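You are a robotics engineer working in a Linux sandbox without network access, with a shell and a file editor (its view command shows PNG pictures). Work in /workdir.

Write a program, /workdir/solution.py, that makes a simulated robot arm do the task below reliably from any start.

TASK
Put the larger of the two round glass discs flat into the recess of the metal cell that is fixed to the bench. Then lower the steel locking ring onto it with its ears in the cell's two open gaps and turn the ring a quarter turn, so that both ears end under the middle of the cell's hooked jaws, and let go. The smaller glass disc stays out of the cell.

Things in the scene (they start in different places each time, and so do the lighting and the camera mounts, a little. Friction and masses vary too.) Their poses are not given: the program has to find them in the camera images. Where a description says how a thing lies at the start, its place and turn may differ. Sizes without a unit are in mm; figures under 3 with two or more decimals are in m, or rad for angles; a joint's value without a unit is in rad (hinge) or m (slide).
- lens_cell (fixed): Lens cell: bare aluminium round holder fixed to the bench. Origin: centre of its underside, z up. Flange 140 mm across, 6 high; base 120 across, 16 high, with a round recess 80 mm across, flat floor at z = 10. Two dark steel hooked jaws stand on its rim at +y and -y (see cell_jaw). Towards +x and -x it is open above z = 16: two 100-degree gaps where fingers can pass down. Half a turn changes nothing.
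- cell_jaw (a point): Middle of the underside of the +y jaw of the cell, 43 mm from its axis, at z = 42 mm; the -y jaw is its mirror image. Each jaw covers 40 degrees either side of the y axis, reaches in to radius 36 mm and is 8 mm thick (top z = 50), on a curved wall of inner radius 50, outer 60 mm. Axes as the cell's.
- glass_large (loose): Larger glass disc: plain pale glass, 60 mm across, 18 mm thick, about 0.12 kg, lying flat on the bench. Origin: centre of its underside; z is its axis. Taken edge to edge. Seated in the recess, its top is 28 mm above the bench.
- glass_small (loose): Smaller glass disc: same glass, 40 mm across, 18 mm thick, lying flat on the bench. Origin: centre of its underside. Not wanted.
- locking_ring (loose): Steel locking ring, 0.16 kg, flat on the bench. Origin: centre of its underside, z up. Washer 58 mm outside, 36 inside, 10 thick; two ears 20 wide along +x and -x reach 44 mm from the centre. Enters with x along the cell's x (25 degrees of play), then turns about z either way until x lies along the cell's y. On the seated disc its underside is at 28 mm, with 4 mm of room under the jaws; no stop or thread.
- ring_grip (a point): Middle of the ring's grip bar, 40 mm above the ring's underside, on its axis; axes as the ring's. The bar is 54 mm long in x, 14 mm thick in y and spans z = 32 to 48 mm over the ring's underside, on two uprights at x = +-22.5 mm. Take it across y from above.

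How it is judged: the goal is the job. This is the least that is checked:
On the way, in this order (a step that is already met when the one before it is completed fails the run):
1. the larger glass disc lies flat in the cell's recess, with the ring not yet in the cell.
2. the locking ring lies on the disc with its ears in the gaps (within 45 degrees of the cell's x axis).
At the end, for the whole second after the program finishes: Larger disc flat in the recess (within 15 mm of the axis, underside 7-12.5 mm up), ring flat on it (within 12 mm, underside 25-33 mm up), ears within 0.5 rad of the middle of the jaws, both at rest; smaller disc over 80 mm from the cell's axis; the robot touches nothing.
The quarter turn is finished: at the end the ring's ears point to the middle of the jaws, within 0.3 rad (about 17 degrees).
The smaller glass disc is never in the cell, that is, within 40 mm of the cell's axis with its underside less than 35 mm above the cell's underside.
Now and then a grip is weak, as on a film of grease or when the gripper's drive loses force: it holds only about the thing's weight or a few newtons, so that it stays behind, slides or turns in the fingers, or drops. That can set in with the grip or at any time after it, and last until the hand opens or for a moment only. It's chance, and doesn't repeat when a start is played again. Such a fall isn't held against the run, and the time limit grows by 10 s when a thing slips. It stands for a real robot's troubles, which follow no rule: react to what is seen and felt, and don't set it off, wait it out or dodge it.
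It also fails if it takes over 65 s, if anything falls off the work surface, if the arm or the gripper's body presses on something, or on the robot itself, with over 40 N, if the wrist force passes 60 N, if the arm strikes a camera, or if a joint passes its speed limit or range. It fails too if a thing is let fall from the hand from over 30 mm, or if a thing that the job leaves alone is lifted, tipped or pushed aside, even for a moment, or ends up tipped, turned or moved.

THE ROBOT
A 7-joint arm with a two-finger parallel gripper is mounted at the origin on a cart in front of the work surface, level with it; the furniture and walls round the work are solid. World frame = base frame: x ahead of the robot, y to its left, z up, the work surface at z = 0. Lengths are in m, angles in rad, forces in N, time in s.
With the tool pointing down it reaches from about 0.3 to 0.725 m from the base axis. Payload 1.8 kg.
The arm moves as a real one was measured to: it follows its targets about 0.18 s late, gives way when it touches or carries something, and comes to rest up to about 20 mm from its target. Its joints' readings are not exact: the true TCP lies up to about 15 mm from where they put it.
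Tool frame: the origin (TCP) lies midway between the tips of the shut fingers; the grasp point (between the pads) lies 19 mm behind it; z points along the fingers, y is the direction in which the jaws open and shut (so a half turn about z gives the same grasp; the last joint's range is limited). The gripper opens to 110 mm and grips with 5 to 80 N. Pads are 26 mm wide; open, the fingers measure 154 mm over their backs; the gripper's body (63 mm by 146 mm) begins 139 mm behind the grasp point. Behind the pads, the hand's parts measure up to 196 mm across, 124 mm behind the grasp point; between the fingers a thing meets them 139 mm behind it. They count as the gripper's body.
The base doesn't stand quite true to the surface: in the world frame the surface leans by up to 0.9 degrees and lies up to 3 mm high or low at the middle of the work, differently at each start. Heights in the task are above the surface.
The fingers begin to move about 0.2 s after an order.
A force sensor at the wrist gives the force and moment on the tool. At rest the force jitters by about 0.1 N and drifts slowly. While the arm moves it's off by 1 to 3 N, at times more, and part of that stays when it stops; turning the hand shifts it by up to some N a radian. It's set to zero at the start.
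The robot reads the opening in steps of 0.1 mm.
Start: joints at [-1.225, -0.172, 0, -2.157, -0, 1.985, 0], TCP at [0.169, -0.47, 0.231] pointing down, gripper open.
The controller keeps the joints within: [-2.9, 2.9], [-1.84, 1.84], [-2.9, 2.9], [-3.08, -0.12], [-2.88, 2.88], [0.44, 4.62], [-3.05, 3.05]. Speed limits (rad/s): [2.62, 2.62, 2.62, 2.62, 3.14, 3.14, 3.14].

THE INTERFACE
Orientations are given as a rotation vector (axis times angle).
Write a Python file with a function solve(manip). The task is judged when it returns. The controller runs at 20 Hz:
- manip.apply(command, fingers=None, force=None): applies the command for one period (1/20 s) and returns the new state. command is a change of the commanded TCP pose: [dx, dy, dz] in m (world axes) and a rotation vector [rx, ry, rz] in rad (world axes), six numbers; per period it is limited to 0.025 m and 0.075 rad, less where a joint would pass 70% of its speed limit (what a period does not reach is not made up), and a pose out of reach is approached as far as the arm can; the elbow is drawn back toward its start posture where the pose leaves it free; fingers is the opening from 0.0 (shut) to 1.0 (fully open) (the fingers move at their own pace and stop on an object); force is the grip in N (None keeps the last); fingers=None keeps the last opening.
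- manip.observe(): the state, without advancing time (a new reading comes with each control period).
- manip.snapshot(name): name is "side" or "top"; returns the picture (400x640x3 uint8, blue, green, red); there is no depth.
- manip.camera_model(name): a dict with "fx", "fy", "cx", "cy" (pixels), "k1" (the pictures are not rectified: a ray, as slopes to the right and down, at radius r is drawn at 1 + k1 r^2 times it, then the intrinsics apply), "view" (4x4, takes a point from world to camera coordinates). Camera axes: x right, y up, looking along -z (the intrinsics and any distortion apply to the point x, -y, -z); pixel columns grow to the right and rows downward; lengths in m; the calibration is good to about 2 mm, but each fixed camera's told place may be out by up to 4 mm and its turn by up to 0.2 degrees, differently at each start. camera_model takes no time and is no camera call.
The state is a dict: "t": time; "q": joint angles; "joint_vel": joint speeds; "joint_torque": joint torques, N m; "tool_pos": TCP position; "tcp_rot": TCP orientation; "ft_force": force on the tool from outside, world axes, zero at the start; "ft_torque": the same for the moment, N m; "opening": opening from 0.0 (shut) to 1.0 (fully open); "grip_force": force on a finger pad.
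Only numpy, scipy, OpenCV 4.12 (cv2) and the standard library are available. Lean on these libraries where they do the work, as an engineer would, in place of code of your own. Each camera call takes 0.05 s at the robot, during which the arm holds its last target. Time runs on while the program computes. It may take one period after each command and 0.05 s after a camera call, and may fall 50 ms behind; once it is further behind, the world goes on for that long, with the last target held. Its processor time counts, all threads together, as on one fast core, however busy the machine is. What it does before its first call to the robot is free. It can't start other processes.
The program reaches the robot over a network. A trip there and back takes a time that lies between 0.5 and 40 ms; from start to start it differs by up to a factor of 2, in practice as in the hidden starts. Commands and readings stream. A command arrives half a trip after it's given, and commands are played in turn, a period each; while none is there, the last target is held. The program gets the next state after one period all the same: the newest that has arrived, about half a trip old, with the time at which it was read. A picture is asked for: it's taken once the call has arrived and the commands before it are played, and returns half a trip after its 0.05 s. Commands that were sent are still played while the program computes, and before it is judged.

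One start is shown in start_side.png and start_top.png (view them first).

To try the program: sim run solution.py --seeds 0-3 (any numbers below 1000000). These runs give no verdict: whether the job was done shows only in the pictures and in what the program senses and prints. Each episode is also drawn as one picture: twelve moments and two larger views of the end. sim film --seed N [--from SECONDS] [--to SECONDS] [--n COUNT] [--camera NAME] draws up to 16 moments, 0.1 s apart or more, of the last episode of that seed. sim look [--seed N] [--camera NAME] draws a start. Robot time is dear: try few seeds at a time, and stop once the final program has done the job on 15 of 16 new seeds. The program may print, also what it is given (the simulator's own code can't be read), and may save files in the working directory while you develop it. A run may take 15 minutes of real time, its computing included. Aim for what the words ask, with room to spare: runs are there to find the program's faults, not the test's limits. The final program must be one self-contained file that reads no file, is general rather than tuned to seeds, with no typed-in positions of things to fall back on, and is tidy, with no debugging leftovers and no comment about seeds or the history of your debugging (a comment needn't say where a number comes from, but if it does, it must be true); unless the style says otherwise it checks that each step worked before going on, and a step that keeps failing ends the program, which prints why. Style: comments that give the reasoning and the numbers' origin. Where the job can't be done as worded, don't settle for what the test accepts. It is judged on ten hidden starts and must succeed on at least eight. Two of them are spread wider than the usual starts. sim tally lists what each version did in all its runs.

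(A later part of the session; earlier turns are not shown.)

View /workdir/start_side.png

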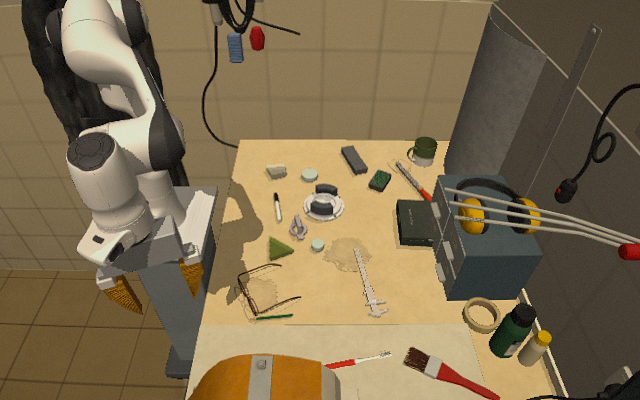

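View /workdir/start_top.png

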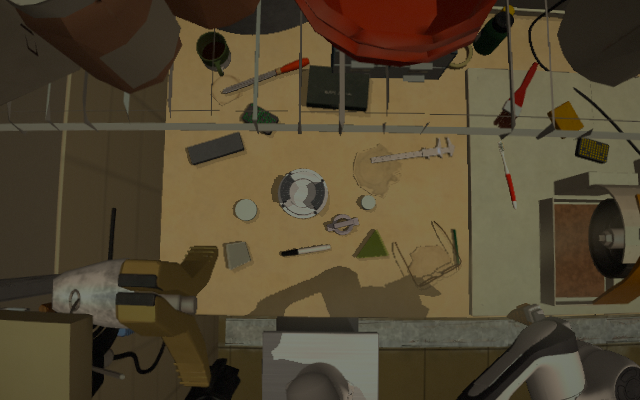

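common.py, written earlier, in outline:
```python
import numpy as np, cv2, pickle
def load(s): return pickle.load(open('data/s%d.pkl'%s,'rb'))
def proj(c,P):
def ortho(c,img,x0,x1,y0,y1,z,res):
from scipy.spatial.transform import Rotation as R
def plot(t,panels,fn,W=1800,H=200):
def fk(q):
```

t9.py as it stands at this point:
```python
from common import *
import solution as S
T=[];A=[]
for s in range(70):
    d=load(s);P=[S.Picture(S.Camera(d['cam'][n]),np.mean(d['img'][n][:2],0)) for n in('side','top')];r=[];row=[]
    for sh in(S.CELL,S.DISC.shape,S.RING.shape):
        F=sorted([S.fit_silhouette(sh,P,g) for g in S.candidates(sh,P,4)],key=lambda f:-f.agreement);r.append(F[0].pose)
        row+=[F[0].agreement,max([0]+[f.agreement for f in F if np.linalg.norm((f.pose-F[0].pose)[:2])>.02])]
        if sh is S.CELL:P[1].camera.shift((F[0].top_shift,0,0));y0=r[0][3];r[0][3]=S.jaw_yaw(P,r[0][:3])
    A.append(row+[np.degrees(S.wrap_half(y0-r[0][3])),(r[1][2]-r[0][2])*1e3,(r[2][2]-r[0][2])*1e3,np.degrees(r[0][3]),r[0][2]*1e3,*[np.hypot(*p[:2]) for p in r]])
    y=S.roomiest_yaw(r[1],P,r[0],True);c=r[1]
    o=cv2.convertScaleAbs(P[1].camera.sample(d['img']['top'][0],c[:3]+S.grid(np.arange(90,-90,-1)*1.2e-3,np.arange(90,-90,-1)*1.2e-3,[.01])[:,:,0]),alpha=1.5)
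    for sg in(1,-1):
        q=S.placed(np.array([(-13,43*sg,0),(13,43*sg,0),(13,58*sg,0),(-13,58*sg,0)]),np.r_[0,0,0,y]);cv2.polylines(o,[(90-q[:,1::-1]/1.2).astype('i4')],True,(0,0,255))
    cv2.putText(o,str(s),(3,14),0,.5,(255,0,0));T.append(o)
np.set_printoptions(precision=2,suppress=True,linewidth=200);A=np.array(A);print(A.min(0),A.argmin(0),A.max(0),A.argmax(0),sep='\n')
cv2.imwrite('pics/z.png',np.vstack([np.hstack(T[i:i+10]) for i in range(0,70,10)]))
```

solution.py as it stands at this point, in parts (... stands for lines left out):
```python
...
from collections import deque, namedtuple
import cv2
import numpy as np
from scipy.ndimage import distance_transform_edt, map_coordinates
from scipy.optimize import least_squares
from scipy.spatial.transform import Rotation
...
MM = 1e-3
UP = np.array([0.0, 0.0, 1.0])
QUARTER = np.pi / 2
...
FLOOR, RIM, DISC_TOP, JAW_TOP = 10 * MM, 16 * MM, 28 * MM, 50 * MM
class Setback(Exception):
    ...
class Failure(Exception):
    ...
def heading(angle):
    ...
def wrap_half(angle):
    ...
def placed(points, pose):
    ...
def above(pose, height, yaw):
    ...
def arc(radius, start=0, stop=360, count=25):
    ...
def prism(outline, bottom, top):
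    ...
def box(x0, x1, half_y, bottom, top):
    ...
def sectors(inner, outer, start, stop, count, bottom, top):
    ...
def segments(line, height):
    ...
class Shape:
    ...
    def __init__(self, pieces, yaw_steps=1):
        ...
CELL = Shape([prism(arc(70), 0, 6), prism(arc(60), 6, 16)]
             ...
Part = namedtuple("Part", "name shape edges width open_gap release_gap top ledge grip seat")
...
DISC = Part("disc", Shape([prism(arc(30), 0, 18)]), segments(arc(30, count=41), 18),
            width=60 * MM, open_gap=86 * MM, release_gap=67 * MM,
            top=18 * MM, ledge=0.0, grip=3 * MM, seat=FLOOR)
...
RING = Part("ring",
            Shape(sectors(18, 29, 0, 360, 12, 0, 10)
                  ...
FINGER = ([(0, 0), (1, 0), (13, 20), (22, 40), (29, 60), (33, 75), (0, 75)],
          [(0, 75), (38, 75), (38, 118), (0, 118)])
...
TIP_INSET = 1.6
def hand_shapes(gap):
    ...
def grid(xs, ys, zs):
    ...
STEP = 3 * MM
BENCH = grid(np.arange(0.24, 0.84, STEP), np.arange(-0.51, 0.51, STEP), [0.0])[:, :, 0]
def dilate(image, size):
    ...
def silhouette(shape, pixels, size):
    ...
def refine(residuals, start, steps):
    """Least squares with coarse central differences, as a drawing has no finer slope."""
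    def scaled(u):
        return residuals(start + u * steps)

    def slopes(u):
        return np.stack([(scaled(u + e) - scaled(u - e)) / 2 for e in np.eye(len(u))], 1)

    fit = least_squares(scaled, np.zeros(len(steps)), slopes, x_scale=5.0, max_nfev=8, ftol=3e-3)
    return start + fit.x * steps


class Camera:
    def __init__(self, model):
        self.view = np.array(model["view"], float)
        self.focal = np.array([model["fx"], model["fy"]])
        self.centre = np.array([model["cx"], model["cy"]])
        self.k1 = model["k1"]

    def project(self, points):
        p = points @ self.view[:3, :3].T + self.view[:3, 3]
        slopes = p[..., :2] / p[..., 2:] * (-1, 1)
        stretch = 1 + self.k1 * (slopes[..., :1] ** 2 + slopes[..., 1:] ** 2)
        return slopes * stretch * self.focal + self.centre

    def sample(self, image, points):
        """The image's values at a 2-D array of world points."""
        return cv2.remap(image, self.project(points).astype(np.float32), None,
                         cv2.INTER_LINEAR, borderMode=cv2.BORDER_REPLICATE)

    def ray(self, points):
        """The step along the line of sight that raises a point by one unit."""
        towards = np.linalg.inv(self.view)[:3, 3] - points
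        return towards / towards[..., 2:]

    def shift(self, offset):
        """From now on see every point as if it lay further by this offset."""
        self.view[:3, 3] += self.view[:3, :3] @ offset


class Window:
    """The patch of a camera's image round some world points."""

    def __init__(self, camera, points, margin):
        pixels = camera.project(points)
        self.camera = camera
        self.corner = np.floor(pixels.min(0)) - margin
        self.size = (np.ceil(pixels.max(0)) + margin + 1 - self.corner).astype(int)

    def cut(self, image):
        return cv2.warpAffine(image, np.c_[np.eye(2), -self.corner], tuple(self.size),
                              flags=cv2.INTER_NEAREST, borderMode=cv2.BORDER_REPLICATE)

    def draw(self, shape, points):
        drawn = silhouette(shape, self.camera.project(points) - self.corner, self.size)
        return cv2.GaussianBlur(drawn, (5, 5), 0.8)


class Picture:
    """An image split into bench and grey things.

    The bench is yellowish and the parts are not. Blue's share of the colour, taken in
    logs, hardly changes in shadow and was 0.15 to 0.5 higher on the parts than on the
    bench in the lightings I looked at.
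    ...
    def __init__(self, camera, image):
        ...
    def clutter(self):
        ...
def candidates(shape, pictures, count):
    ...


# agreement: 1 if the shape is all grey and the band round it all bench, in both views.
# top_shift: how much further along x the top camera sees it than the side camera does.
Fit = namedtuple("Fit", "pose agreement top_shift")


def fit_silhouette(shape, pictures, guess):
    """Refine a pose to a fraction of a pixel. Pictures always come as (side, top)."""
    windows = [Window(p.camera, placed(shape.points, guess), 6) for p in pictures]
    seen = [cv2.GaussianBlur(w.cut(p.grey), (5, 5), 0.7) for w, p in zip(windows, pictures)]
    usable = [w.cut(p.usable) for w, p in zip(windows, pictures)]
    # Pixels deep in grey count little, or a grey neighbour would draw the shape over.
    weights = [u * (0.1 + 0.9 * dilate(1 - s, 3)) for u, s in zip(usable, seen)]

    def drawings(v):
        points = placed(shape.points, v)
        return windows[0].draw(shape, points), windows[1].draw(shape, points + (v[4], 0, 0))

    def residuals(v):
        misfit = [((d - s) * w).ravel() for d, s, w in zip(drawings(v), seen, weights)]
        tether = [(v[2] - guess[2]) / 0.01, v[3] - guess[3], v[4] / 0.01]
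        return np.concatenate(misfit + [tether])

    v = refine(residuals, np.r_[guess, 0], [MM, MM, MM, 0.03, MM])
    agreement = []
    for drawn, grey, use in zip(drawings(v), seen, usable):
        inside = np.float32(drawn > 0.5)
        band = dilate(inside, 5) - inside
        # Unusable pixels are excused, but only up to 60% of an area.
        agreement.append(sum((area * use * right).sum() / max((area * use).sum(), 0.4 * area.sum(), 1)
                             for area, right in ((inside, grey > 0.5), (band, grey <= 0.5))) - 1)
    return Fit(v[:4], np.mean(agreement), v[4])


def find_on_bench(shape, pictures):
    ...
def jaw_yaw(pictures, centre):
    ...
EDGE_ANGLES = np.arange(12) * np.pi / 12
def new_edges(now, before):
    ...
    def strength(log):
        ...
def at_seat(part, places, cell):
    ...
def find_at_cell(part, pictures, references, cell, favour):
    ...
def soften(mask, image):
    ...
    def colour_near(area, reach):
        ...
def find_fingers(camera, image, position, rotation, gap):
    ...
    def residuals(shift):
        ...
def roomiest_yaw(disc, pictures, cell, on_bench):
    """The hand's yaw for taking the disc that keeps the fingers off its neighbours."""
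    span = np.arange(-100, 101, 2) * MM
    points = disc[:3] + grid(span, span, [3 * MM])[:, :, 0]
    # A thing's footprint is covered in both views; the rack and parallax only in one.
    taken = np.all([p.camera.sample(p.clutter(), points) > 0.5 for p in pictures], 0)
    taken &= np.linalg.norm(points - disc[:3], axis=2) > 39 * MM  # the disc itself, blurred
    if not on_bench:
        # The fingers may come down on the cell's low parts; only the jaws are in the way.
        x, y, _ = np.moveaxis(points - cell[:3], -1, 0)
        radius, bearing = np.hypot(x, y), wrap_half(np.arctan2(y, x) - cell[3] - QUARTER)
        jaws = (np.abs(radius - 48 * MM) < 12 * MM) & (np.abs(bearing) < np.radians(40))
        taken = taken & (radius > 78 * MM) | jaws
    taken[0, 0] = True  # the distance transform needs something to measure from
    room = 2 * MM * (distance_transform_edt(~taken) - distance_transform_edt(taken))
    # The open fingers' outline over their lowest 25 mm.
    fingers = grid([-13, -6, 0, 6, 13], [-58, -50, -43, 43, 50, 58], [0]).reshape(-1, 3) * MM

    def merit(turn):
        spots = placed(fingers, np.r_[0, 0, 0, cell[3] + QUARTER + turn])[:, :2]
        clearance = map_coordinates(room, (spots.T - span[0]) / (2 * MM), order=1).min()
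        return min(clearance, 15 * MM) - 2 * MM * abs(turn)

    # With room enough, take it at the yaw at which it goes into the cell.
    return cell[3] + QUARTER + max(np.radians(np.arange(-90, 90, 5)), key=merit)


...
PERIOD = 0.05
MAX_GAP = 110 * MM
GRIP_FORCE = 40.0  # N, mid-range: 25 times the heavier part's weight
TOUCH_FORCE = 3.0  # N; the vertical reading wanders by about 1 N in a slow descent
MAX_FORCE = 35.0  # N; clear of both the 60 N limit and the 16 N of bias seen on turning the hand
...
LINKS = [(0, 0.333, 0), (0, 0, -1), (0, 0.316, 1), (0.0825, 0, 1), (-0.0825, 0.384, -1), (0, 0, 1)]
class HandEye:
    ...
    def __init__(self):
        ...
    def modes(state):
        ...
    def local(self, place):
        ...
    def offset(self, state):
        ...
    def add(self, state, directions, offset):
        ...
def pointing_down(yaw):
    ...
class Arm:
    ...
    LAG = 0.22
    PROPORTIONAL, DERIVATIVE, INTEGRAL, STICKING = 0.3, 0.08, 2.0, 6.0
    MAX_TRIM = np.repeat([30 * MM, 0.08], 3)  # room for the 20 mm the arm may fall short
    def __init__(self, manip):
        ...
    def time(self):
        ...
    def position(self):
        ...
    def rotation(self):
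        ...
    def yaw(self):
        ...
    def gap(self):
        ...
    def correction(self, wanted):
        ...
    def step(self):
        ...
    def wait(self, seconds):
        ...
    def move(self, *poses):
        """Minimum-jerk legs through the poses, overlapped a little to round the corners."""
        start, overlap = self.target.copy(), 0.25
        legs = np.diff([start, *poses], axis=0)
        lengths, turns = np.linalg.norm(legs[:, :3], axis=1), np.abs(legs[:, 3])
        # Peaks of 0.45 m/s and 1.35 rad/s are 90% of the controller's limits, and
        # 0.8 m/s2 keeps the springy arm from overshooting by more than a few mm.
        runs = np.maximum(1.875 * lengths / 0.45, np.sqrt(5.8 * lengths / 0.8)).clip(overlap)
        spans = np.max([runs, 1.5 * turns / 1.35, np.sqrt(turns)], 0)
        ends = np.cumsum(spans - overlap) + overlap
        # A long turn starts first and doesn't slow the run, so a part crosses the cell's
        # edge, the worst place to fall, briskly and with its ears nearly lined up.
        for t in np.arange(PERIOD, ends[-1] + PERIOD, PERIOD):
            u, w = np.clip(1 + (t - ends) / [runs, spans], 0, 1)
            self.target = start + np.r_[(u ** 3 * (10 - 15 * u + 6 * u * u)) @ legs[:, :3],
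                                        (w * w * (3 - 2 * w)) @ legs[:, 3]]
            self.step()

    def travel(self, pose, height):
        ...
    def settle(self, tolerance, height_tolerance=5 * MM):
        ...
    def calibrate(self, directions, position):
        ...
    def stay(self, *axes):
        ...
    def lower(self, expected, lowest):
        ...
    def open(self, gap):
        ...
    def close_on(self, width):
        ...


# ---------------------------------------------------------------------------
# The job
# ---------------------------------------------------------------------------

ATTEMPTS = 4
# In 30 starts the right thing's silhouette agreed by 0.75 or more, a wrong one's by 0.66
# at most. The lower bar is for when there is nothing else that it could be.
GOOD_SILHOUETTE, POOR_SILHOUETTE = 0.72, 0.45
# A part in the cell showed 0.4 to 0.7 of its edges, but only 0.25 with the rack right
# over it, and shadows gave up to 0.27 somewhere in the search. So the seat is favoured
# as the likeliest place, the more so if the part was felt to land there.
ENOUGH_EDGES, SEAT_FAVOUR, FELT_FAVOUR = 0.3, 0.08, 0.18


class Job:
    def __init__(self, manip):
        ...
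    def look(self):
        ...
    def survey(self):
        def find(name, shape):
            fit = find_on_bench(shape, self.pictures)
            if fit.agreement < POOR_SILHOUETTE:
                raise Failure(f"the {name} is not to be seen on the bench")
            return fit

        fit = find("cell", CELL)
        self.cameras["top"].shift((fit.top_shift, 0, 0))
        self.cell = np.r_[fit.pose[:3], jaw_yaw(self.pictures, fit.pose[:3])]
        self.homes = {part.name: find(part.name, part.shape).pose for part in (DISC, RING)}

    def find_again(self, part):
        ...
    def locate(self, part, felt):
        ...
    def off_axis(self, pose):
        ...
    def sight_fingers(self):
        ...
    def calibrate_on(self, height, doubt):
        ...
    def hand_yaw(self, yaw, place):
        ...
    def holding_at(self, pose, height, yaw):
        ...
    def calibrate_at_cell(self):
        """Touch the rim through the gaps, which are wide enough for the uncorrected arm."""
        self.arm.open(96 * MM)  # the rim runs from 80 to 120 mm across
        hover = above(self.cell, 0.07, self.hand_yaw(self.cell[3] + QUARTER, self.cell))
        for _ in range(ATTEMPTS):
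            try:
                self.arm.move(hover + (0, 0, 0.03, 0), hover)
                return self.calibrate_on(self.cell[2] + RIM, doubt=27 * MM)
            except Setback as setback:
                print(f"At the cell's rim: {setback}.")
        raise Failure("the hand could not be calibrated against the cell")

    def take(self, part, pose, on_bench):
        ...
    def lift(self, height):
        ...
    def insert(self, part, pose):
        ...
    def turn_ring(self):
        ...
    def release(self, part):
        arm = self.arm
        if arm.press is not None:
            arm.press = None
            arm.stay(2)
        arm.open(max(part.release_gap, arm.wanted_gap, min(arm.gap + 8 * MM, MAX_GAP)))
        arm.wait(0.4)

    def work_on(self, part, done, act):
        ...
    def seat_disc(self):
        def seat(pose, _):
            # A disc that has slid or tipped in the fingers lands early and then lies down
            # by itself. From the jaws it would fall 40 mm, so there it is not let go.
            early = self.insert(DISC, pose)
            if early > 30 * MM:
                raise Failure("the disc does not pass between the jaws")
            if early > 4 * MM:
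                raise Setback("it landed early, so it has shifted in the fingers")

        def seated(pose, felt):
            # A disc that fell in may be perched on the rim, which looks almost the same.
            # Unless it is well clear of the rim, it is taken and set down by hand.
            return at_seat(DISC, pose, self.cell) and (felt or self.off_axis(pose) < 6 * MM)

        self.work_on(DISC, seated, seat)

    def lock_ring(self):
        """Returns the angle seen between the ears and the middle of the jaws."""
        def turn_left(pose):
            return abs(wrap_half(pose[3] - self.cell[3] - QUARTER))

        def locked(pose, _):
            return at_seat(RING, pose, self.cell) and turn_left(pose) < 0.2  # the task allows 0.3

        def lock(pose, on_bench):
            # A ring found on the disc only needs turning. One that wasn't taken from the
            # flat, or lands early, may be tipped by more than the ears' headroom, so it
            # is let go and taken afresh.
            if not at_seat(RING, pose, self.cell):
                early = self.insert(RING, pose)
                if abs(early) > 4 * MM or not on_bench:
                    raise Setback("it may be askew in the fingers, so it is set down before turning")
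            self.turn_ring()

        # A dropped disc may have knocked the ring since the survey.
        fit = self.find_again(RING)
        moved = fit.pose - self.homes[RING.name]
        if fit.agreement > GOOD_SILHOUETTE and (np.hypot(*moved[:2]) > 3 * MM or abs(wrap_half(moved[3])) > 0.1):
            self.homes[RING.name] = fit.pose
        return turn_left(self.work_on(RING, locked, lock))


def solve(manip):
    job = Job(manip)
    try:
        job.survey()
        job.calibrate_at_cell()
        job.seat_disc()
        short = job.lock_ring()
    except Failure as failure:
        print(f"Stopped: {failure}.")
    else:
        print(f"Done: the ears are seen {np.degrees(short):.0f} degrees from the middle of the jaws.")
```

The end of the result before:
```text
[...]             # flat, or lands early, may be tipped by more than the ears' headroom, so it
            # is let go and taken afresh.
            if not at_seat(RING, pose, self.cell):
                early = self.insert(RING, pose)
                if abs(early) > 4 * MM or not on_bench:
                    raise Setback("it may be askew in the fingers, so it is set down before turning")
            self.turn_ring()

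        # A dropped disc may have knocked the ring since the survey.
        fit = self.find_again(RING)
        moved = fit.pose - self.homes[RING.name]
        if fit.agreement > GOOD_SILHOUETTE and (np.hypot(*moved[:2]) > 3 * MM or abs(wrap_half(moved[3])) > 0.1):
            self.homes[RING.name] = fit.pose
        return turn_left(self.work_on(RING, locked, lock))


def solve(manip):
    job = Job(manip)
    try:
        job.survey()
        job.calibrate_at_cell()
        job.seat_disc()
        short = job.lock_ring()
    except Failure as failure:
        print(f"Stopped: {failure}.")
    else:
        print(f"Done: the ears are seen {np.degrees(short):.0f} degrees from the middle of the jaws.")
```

```bash
cd /workdir; python3 - <<'E'
s=open('solution.py').read()
def rep(a,b):
    global s
    assert s.count(a)==1,a
    s=s.replace(a,b)
def between(a,b,new):
    global s
    i=s.index(a);j=s.index(b,i);s=s[:i]+new+s[j:]
s=''.join(l for l in s.splitlines(True) if 'DBG' not in l)
between("    # A thing's footprint is covered","    if not on_bench:\n        # The fingers may",'''    # A solid point is covered in both views; the rack and parallax cover it only in one.
    # Thin things may stand off the bench, so the lowest 40 mm are all searched.
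    taken = np.zeros(points.shape[:2], bool)
    views = [(picture.camera, picture.clutter()) for picture in pictures]
    for height in np.arange(0, 40, 4) * MM:
        taken |= np.all([camera.sample(clutter, points + height * UP) > 0.5 for camera, clutter in views], 0)
    taken &= np.linalg.norm(points - disc[:3], axis=2) > 42 * MM  # the disc itself, blurred
''')
rep("def fit_silhouette(shape, pictures, guess):","def fit_silhouette(shape, pictures, guess, yaw_known=False):")
rep("v[3] - guess[3], v[4] / 0.01]","(v[3] - guess[3]) * (100 if yaw_known else 1), v[4] / 0.01]")
rep("        tether = [","        # Keeps still what the pictures leave open, such as a disc's yaw.\n        tether = [")
rep("        self.cell = np.r_[fit.pose[:3], jaw_yaw(self.pictures, fit.pose[:3])]\n","""        guess = np.r_[fit.pose[:3], jaw_yaw(self.pictures, fit.pose[:3])]
        self.cell = fit_silhouette(CELL, self.pictures, guess, yaw_known=True).pose
""")
rep("In 30 starts the right thing's silhouette agreed by 0.75 or more, a wrong one's by 0.66","In sample pictures the right thing's silhouette agreed by over 0.8, a wrong one's by 0.7")
rep("0.72, 0.45","0.75, 0.45")
rep("was 0.15 to 0.5 higher on the parts than on the\n    bench in the lightings I looked at.","is some 0.15 to 0.5 higher on the parts than on\n    the bench.")
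rep("# 0.8 m/s2 keeps the springy arm from overshooting by more than a few mm.","# 0.8 m/s2 keeps the springy arm's overshoot to about 10 mm.")
rep("return self.calibrate_on(self.cell[2] + RIM, doubt=27 * MM)","# The readings' 15 mm of error, and as much again for the cameras'.\n                return self.calibrate_on(self.cell[2] + RIM, doubt=30 * MM)")
rep("        arm.open(max(part.release_gap, arm.wanted_gap, min(arm.gap + 8 * MM, MAX_GAP)))\n","        if arm.wanted_gap == 0:\n            arm.open(np.clip(arm.gap + 8 * MM, part.release_gap, MAX_GAP))\n")
rep("    except Failure as failure:","    except (Failure, Setback) as failure:")
rep('''        if fit.agreement > GOOD_SILHOUETTE and (np.hypot(*moved[:2]) > 3 * MM or abs(wrap_half(moved[3])) > 0.1):
''','''        knocked = np.hypot(*moved[:2]) > 3 * MM or abs(wrap_half(moved[3])) > 0.1
        if knocked and fit.agreement > GOOD_SILHOUETTE:
''')
rep('''        def seat(pose, _):''','''        """Puts the disc flat on the recess's floor."""
        def seat(pose, _):''')
rep('"""Returns the angle seen between the ears and the middle of the jaws."""','"""Locks the ring. Returns the angle seen between its ears and the jaws\' middle."""')
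open('solution.py','w').write(s)
from common import *
import solution as S
A=[]
for k in range(70):
    d=load(k);P=[S.Picture(S.Camera(d['cam'][n]),np.mean(d['img'][n][:2],0)) for n in('side','top')]
    f=S.find_on_bench(S.CELL,P);P[1].camera.shift((f.top_shift,0,0));g=np.r_[f.pose[:3],S.jaw_yaw(P,f.pose[:3])];A.append((S.fit_silhouette(S.CELL,P,g,True).pose-g)*1e3)
print(np.round([np.mean(A,0),np.std(A,0),np.abs(A).max(0)],2))
E
python3 t9.py; awk 'length>110' solution.py
```

View /workdir/pics/z.png

```text
[[ 0.09 -0.01 -0.01 -0.12]
 [ 0.47  0.12  0.18  1.95]
 [ 1.99  0.67  0.77  3.96]]
[  0.85   0.     0.85   0.53   0.81   0.5  -18.58  -6.4   -3.48 -27.   -12.55   0.5    0.42   0.42]
[49 22 34 13 34 67 13 37 62 52 24 54 14 67]
[ 0.98  0.46  0.97  0.69  0.92  0.63  4.44  3.91  5.21 28.   10.65  0.68  0.71  0.72]
[28 15 68 46 56 36 61  5 58 44 46 57 60 43]
```

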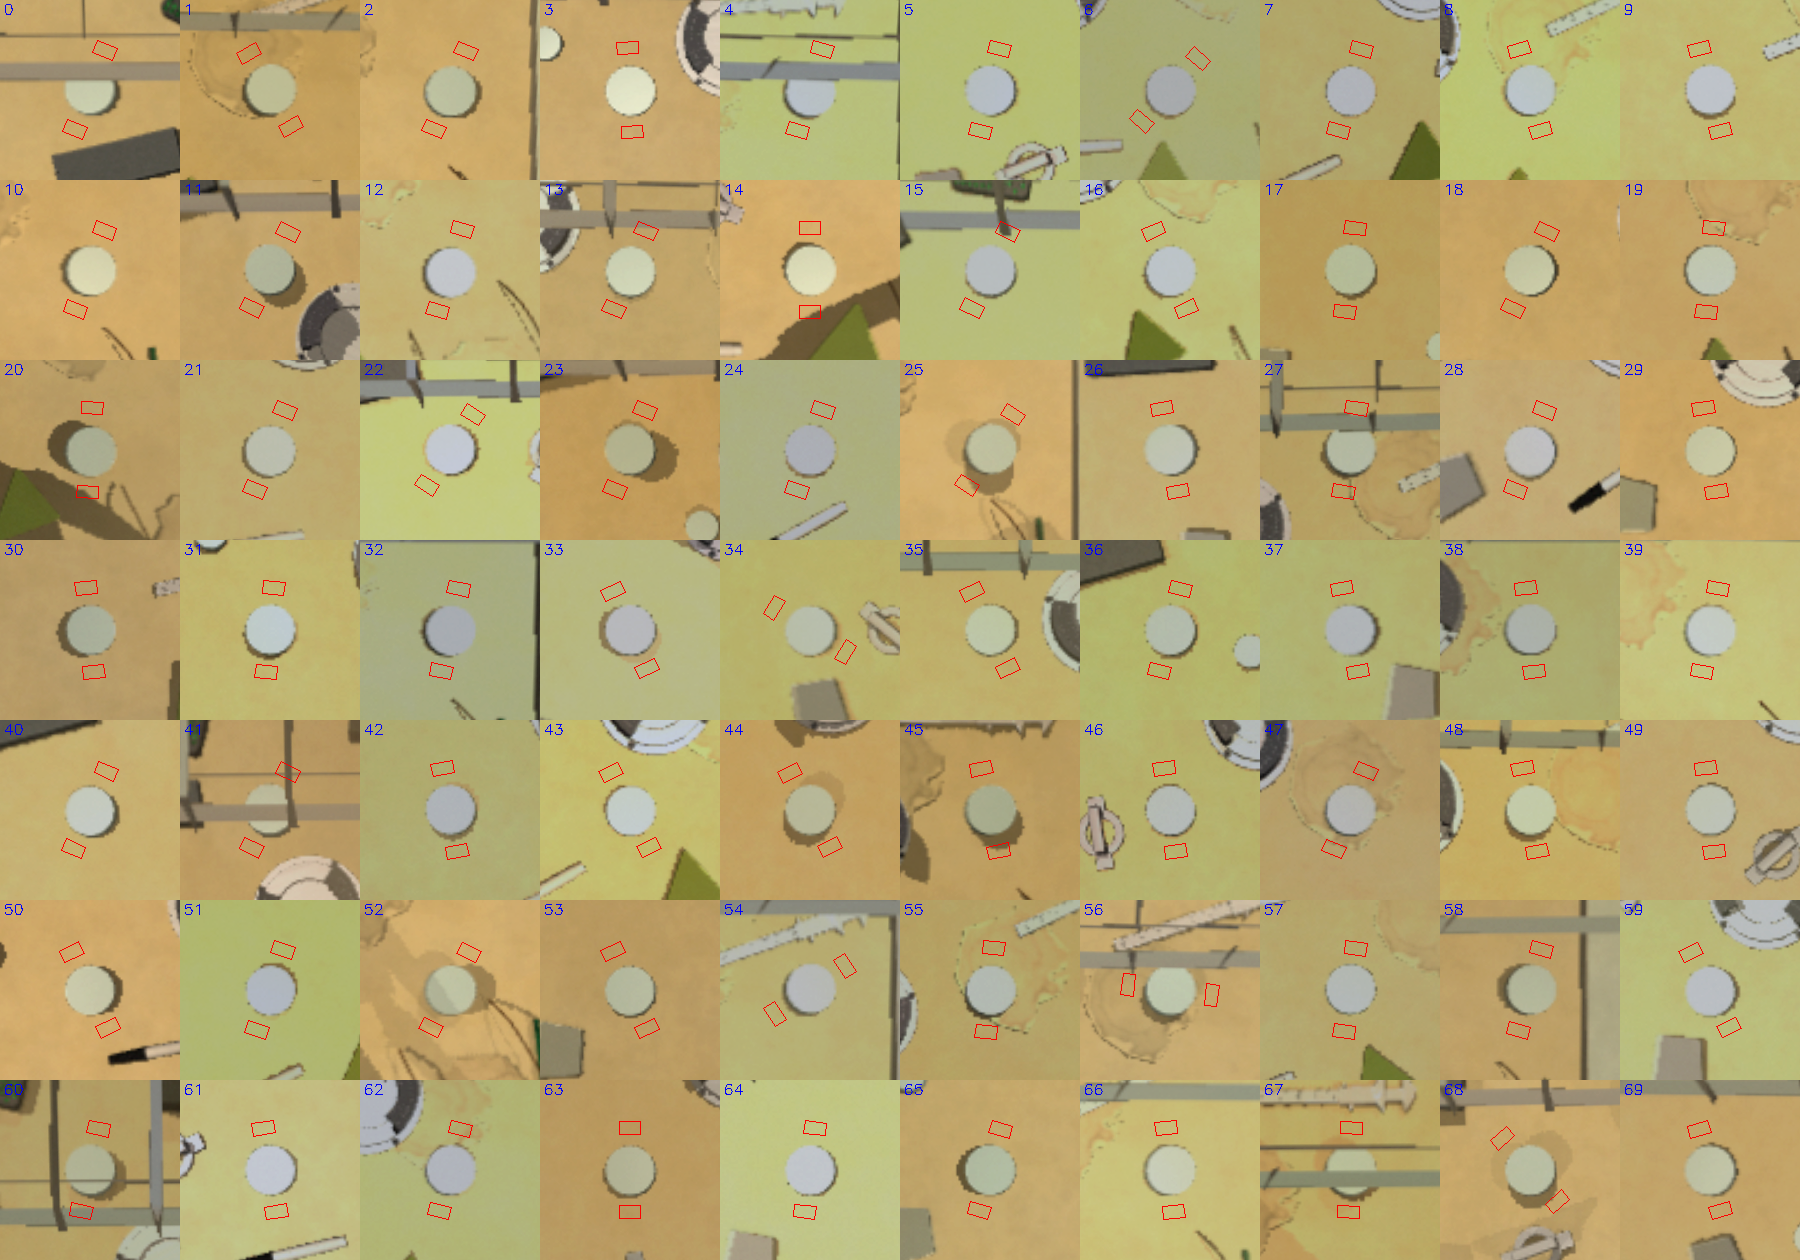

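```bash
cd /workdir; grep -n -i -e seed -e dbg -e debug solution.py; sim run solution.py --seeds 1000-1007
```

```text
seed 1000: ran (38.49 s, 0.88 s of it while the program computed)
  peaks (forces smoothed over 0.04 s; joint_speed as a share of its limit): {'wrist_N': 6.48, 'joint_speed': 0.56}
  printed:
    20.6 s, disc: seen 2 mm from the cell's axis, 16 mm up.
    36.6 s, ring: seen 2 mm from the cell's axis, 30 mm up.
    Done: the ears are seen 0 degrees from the middle of the jaws.
seed 1001: ran (37.57 s, 0.83 s of it while the program computed)
  peaks (forces smoothed over 0.04 s; joint_speed as a share of its limit): {'wrist_N': 6.29, 'joint_speed': 0.57}
  printed:
    20.2 s, disc: seen 1 mm from the cell's axis, 14 mm up.
    35.7 s, ring: seen 2 mm from the cell's axis, 24 mm up.
    Done: the ears are seen 0 degrees from the middle of the jaws.
seed 1002: ran (34.5 s, 0.83 s of it while the program computed)
  peaks (forces smoothed over 0.04 s; joint_speed as a share of its limit): {'wrist_N': 6.35, 'joint_speed': 0.44}
  printed:
    18.5 s, disc: seen 1 mm from the cell's axis, 12 mm up.
    32.7 s, ring: seen 2 mm from the cell's axis, 28 mm up.
    Done: the ears are seen 5 degrees from the middle of the jaws.
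seed 1003: ran (49.89 s, 1.1 s of it while the program computed)
  peaks (forces smoothed over 0.04 s; joint_speed as a share of its limit): {'wrist_N': 7.37, 'joint_speed': 0.59}
  printed:
    19.6 s, disc: seen 3 mm from the cell's axis, 8 mm up.
    34.4 s, ring: it may be askew in the fingers, so it is set down before turning.
    36.8 s, ring: seen 5 mm from the cell's axis, 28 mm up.
    48.0 s, ring: seen 4 mm from the cell's axis, 28 mm up.
    Done: the ears are seen 0 degrees from the middle of the jaws.
seed 1004: ran (38.78 s, 0.88 s of it while the program computed)
  peaks (forces smoothed over 0.04 s; joint_speed as a share of its limit): {'wrist_N': 5.79, 'joint_speed': 0.64}
  printed:
    17.6 s, disc: it landed early, so it has shifted in the fingers.
    20.4 s, disc: seen 4 mm from the cell's axis, 4 mm up.
    36.9 s, ring: seen 6 mm from the cell's axis, 26 mm up.
    Done: the ears are seen 0 degrees from the middle of the jaws.
seed 1005: ran (50.02 s, 1.0 s of it while the program computed)
  peaks (forces smoothed over 0.04 s; joint_speed as a share of its limit): {'wrist_N': 6.82, 'joint_speed': 0.5}
  printed:
    19.5 s, disc: seen 2 mm from the cell's axis, 16 mm up.
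    29.3 s, ring: the grip is too weak to carry it.
    31.8 s, ring: seen 168 mm from the cell's axis, -1 mm up.
    48.1 s, ring: seen 5 mm from the cell's axis, 32 mm up.
    Done: the ears are seen 0 degrees from the middle of the jaws.
seed 1006: ran (41.42 s, 0.88 s of it while the program computed)
  peaks (forces smoothed over 0.04 s; joint_speed as a share of its limit): {'wrist_N': 5.66, 'joint_speed': 0.55}
  printed:
    20.8 s, disc: seen 0 mm from the cell's axis, 12 mm up.
    39.5 s, ring: seen 2 mm from the cell's axis, 32 mm up.
    Done: the ears are seen 0 degrees from the middle of the jaws.
seed 1007: ran (39.29 s, 0.91 s of it while the program computed)
  peaks (forces smoothed over 0.04 s; joint_speed as a share of its limit): {'wrist_N': 7.49, 'joint_speed': 0.59}
  printed:
    20.3 s, disc: seen 1 mm from the cell's axis, 12 mm up.
    37.4 s, ring: seen 5 mm from the cell's axis, 30 mm up.
    Done: the ears are seen 0 degrees from the middle of the jaws.
seed 1000 drawn, picture: /workdir/pics/film_104_1000.png
seed 1001 drawn, picture: /workdir/pics/film_104_1001.png
seed 1002 drawn, picture: /workdir/pics/film_104_1002.png
seed 1003 drawn, picture: /workdir/pics/film_104_1003.png
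seed 1004 drawn, picture: /workdir/pics/film_104_1004.png
seed 1005 drawn, picture: /workdir/pics/film_104_1005.png
seed 1006 drawn, picture: /workdir/pics/film_104_1006.png
seed 1007 drawn, picture: /workdir/pics/film_104_1007.png
8 run
```

```bash
cd /workdir; sim run solution.py --seeds 1008-1015 | grep -v drawn; sim tally | tail -22; python3 - <<'E'
import cv2,glob,numpy as np
T=[]
for s in range(1000,1016):
    im=cv2.imread(glob.glob('pics/film_*_%d.png'%s)[0]);t=np.hstack([im[790:960,190:410],im[830:1000,820:1040]]);t=cv2.resize(t,None,fx=2,fy=2,interpolation=cv2.INTER_CUBIC);cv2.putText(t,str(s),(4,22),0,.7,(0,0,255),2);T.append(t)
for k in(0,1):cv2.imwrite('pics/end%d.png'%k,np.vstack([np.hstack(T[i:i+2]) for i in range(8*k,8*k+8,2)]))
E
```

View /workdir/pics/end0.png

View /workdir/pics/end1.png

```text
seed 1008: ran (46.1 s, 1.0 s of it while the program computed)
  peaks (forces smoothed over 0.04 s; joint_speed as a share of its limit): {'wrist_N': 6.49, 'joint_speed': 0.49}
  printed:
    19.8 s, disc: seen 3 mm from the cell's axis, 16 mm up.
    27.3 s, ring: it slipped out of the fingers.
    28.8 s, ring: seen 198 mm from the cell's axis, -1 mm up.
    44.2 s, ring: seen 2 mm from the cell's axis, 22 mm up.
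    Done: the ears are seen 0 degrees from the middle of the jaws.
seed 1009: ran (39.1 s, 0.92 s of it while the program computed)
  peaks (forces smoothed over 0.04 s; joint_speed as a share of its limit): {'wrist_N': 5.47, 'joint_speed': 0.52}
  printed:
    20.6 s, disc: seen 2 mm from the cell's axis, 14 mm up.
    37.2 s, ring: seen 1 mm from the cell's axis, 28 mm up.
    Done: the ears are seen 5 degrees from the middle of the jaws.
seed 1010: ran (50.01 s, 1.06 s of it while the program computed)
  peaks (forces smoothed over 0.04 s; joint_speed as a share of its limit): {'wrist_N': 7.35, 'joint_speed': 0.55}
  printed:
    19.7 s, disc: seen 3 mm from the cell's axis, 16 mm up.
    26.3 s, ring: it slipped out of the fingers.
    28.4 s, ring: seen 233 mm from the cell's axis, 2 mm up.
    48.1 s, ring: seen 5 mm from the cell's axis, 26 mm up.
    Done: the ears are seen 0 degrees from the middle of the jaws.
seed 1011: ran (36.7 s, 0.85 s of it while the program computed)
  peaks (forces smoothed over 0.04 s; joint_speed as a share of its limit): {'wrist_N': 8.13, 'joint_speed': 0.64}
  printed:
    18.5 s, disc: seen 0 mm from the cell's axis, 12 mm up.
    34.9 s, ring: seen 5 mm from the cell's axis, 22 mm up.
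    Done: the ears are seen 0 degrees from the middle of the jaws.
seed 1012: ran (37.84 s, 0.87 s of it while the program computed)
  peaks (forces smoothed over 0.04 s; joint_speed as a share of its limit): {'wrist_N': 7.01, 'joint_speed': 0.62}
  printed:
    20.6 s, disc: seen 3 mm from the cell's axis, 8 mm up.
    36.0 s, ring: seen 1 mm from the cell's axis, 28 mm up.
    Done: the ears are seen 5 degrees from the middle of the jaws.
seed 1013: ran (39.97 s, 0.9 s of it while the program computed)
  peaks (forces smoothed over 0.04 s; joint_speed as a share of its limit): {'wrist_N': 6.86, 'joint_speed': 0.52}
  printed:
    20.1 s, disc: seen 1 mm from the cell's axis, 12 mm up.
    38.1 s, ring: seen 2 mm from the cell's axis, 28 mm up.
    Done: the ears are seen 5 degrees from the middle of the jaws.
seed 1014: ran (39.06 s, 0.92 s of it while the program computed)
  peaks (forces smoothed over 0.04 s; joint_speed as a share of its limit): {'wrist_N': 7.46, 'joint_speed': 0.59}
  printed:
    20.3 s, disc: seen 3 mm from the cell's axis, 10 mm up.
    37.2 s, ring: seen 1 mm from the cell's axis, 28 mm up.
    Done: the ears are seen 5 degrees from the middle of the jaws.
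seed 1015: ran (37.0 s, 0.88 s of it while the program computed)
  peaks (forces smoothed over 0.04 s; joint_speed as a share of its limit): {'wrist_N': 8.54, 'joint_speed': 0.52}
  printed:
    19.1 s, disc: seen 3 mm from the cell's axis, 10 mm up.
    35.1 s, ring: seen 3 mm from the cell's axis, 30 mm up.
    Done: the ears are seen 0 degrees from the middle of the jaws.
8 run
versions 1-8: 44 runs
version 9, dev_4.py: 1 runs, on seeds 4; peak wrist force 6 N, highest fall 42 mm, largest shift of a thing to be left alone 0 mm
version 10, dev_20.py: 1 runs, on seeds 20; peak wrist force 13 N, highest fall 19 mm, largest shift of a thing to be left alone 0 mm
version 11, dev_1.py: 1 runs, on seeds 1; peak wrist force 10 N, highest fall 12 mm, largest shift of a thing to be left alone 0 mm
version 12, dev_13.py: 1 runs, on seeds 13; peak wrist force 6 N, highest fall 21 mm, largest shift of a thing to be left alone 0 mm
version 13, dev_24.py: 1 runs, on seeds 24; peak wrist force 9 N, highest fall 38 mm, largest shift of a thing to be left alone 0 mm
version 14, dev_1.py: 1 runs, on seeds 1; peak wrist force 11 N, highest fall 16 mm, largest shift of a thing to be left alone 0 mm
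version 15, dev_0.py: 1 runs, on seeds 0; peak wrist force 6 N, highest fall 12 mm, largest shift of a thing to be left alone 0 mm
version 16, dev_5.py: 1 runs, on seeds 5; peak wrist force 6 N, highest fall 18 mm, largest shift of a thing to be left alone 0 mm
version 17, dev_27.py: 1 runs, on seeds 27; peak wrist force 7 N, highest fall 0 mm, largest shift of a thing to be left alone 0 mm
version 18, dev_24.py: 3 runs, on seeds 0,11,24; peak wrist force 9 N, highest fall 0 mm, largest shift of a thing to be left alone 0 mm
version 19, cap.py: 40 runs, on seeds 30-69; peak wrist force 0 N, highest fall 0 mm, largest shift of a thing to be left alone 0 mm
version 20, solution.py as it stands: 16 runs, on seeds 1000-1015; peak wrist force 8 N, highest fall 0 mm, largest shift of a thing to be left alone 0 mm
```

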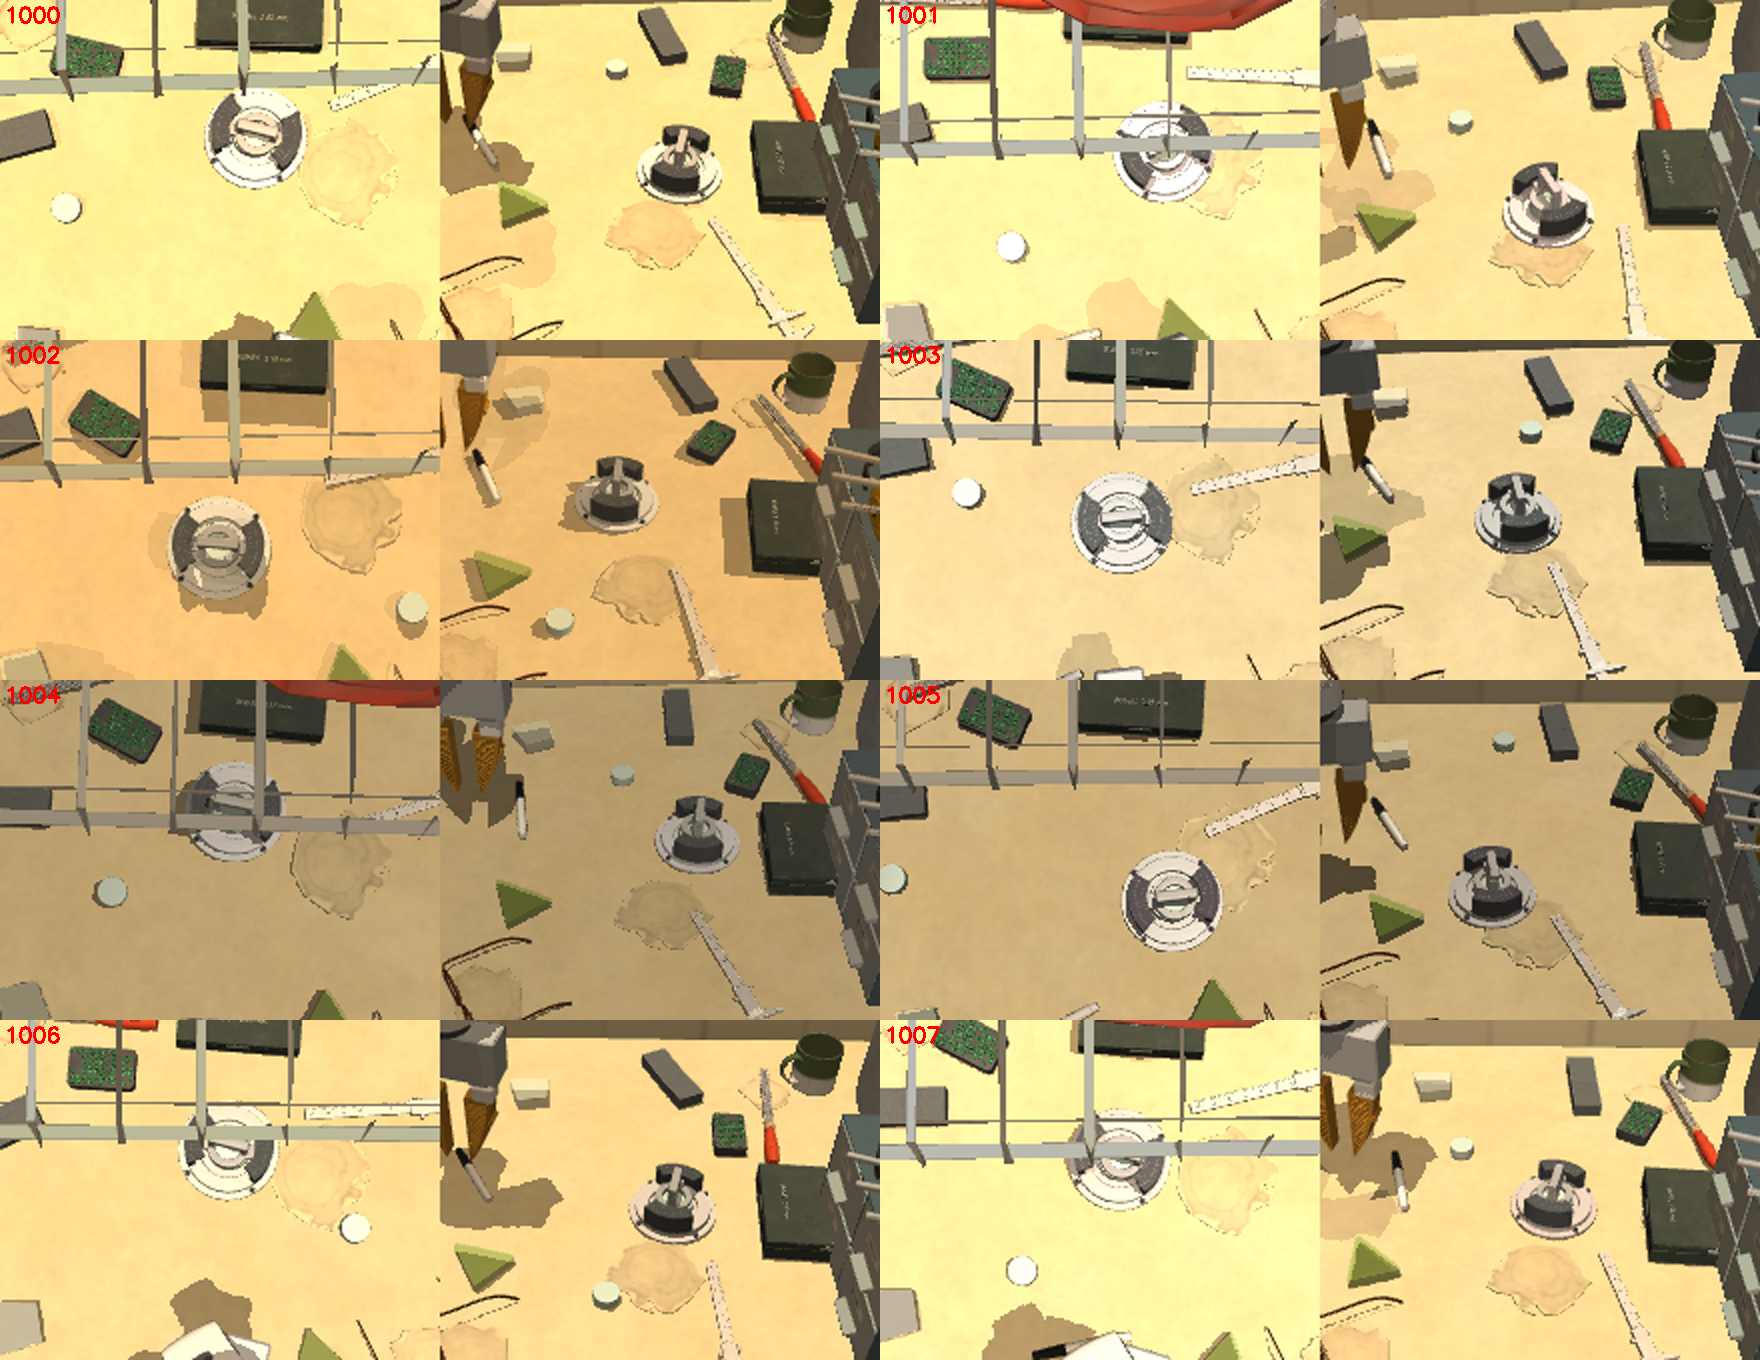

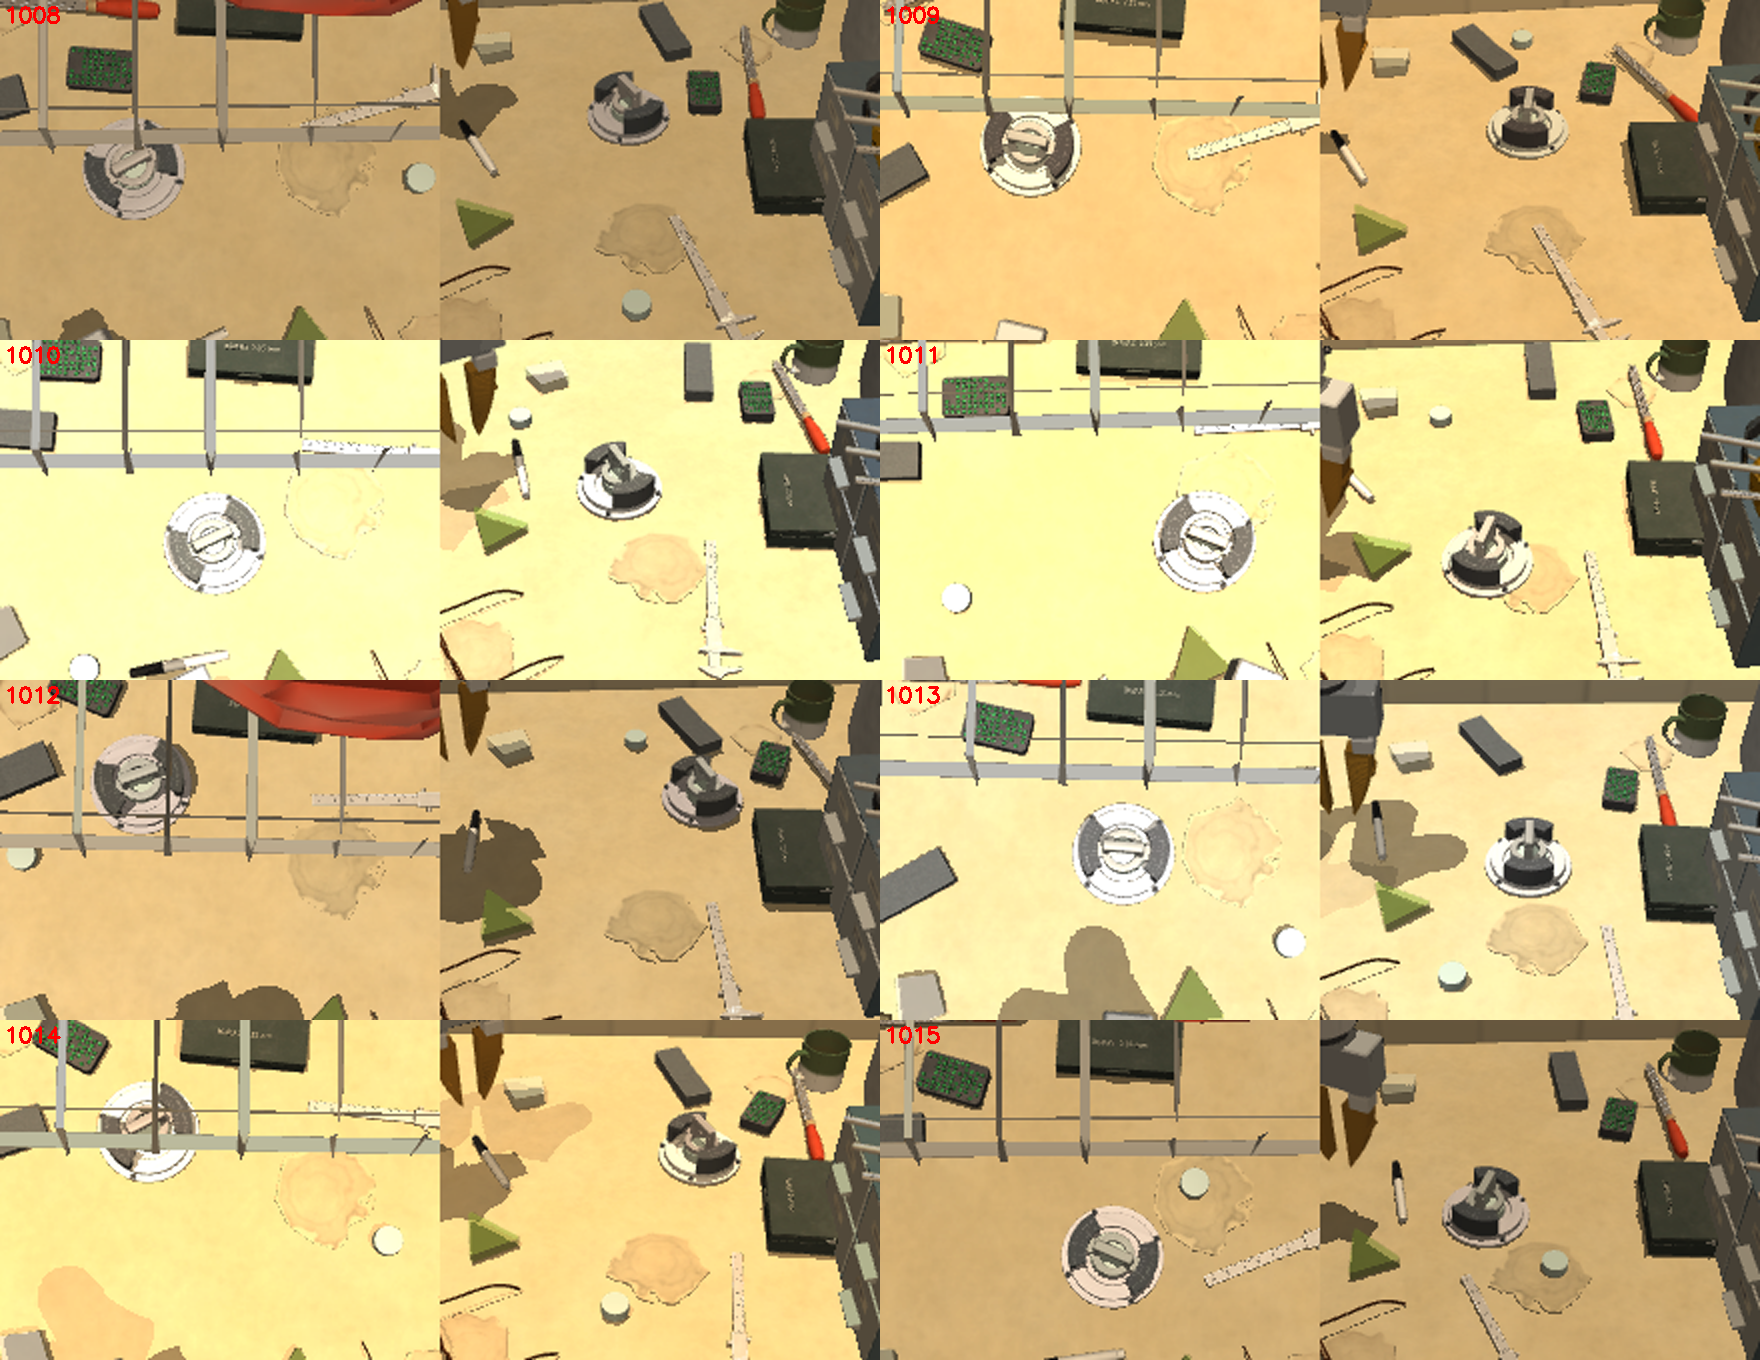

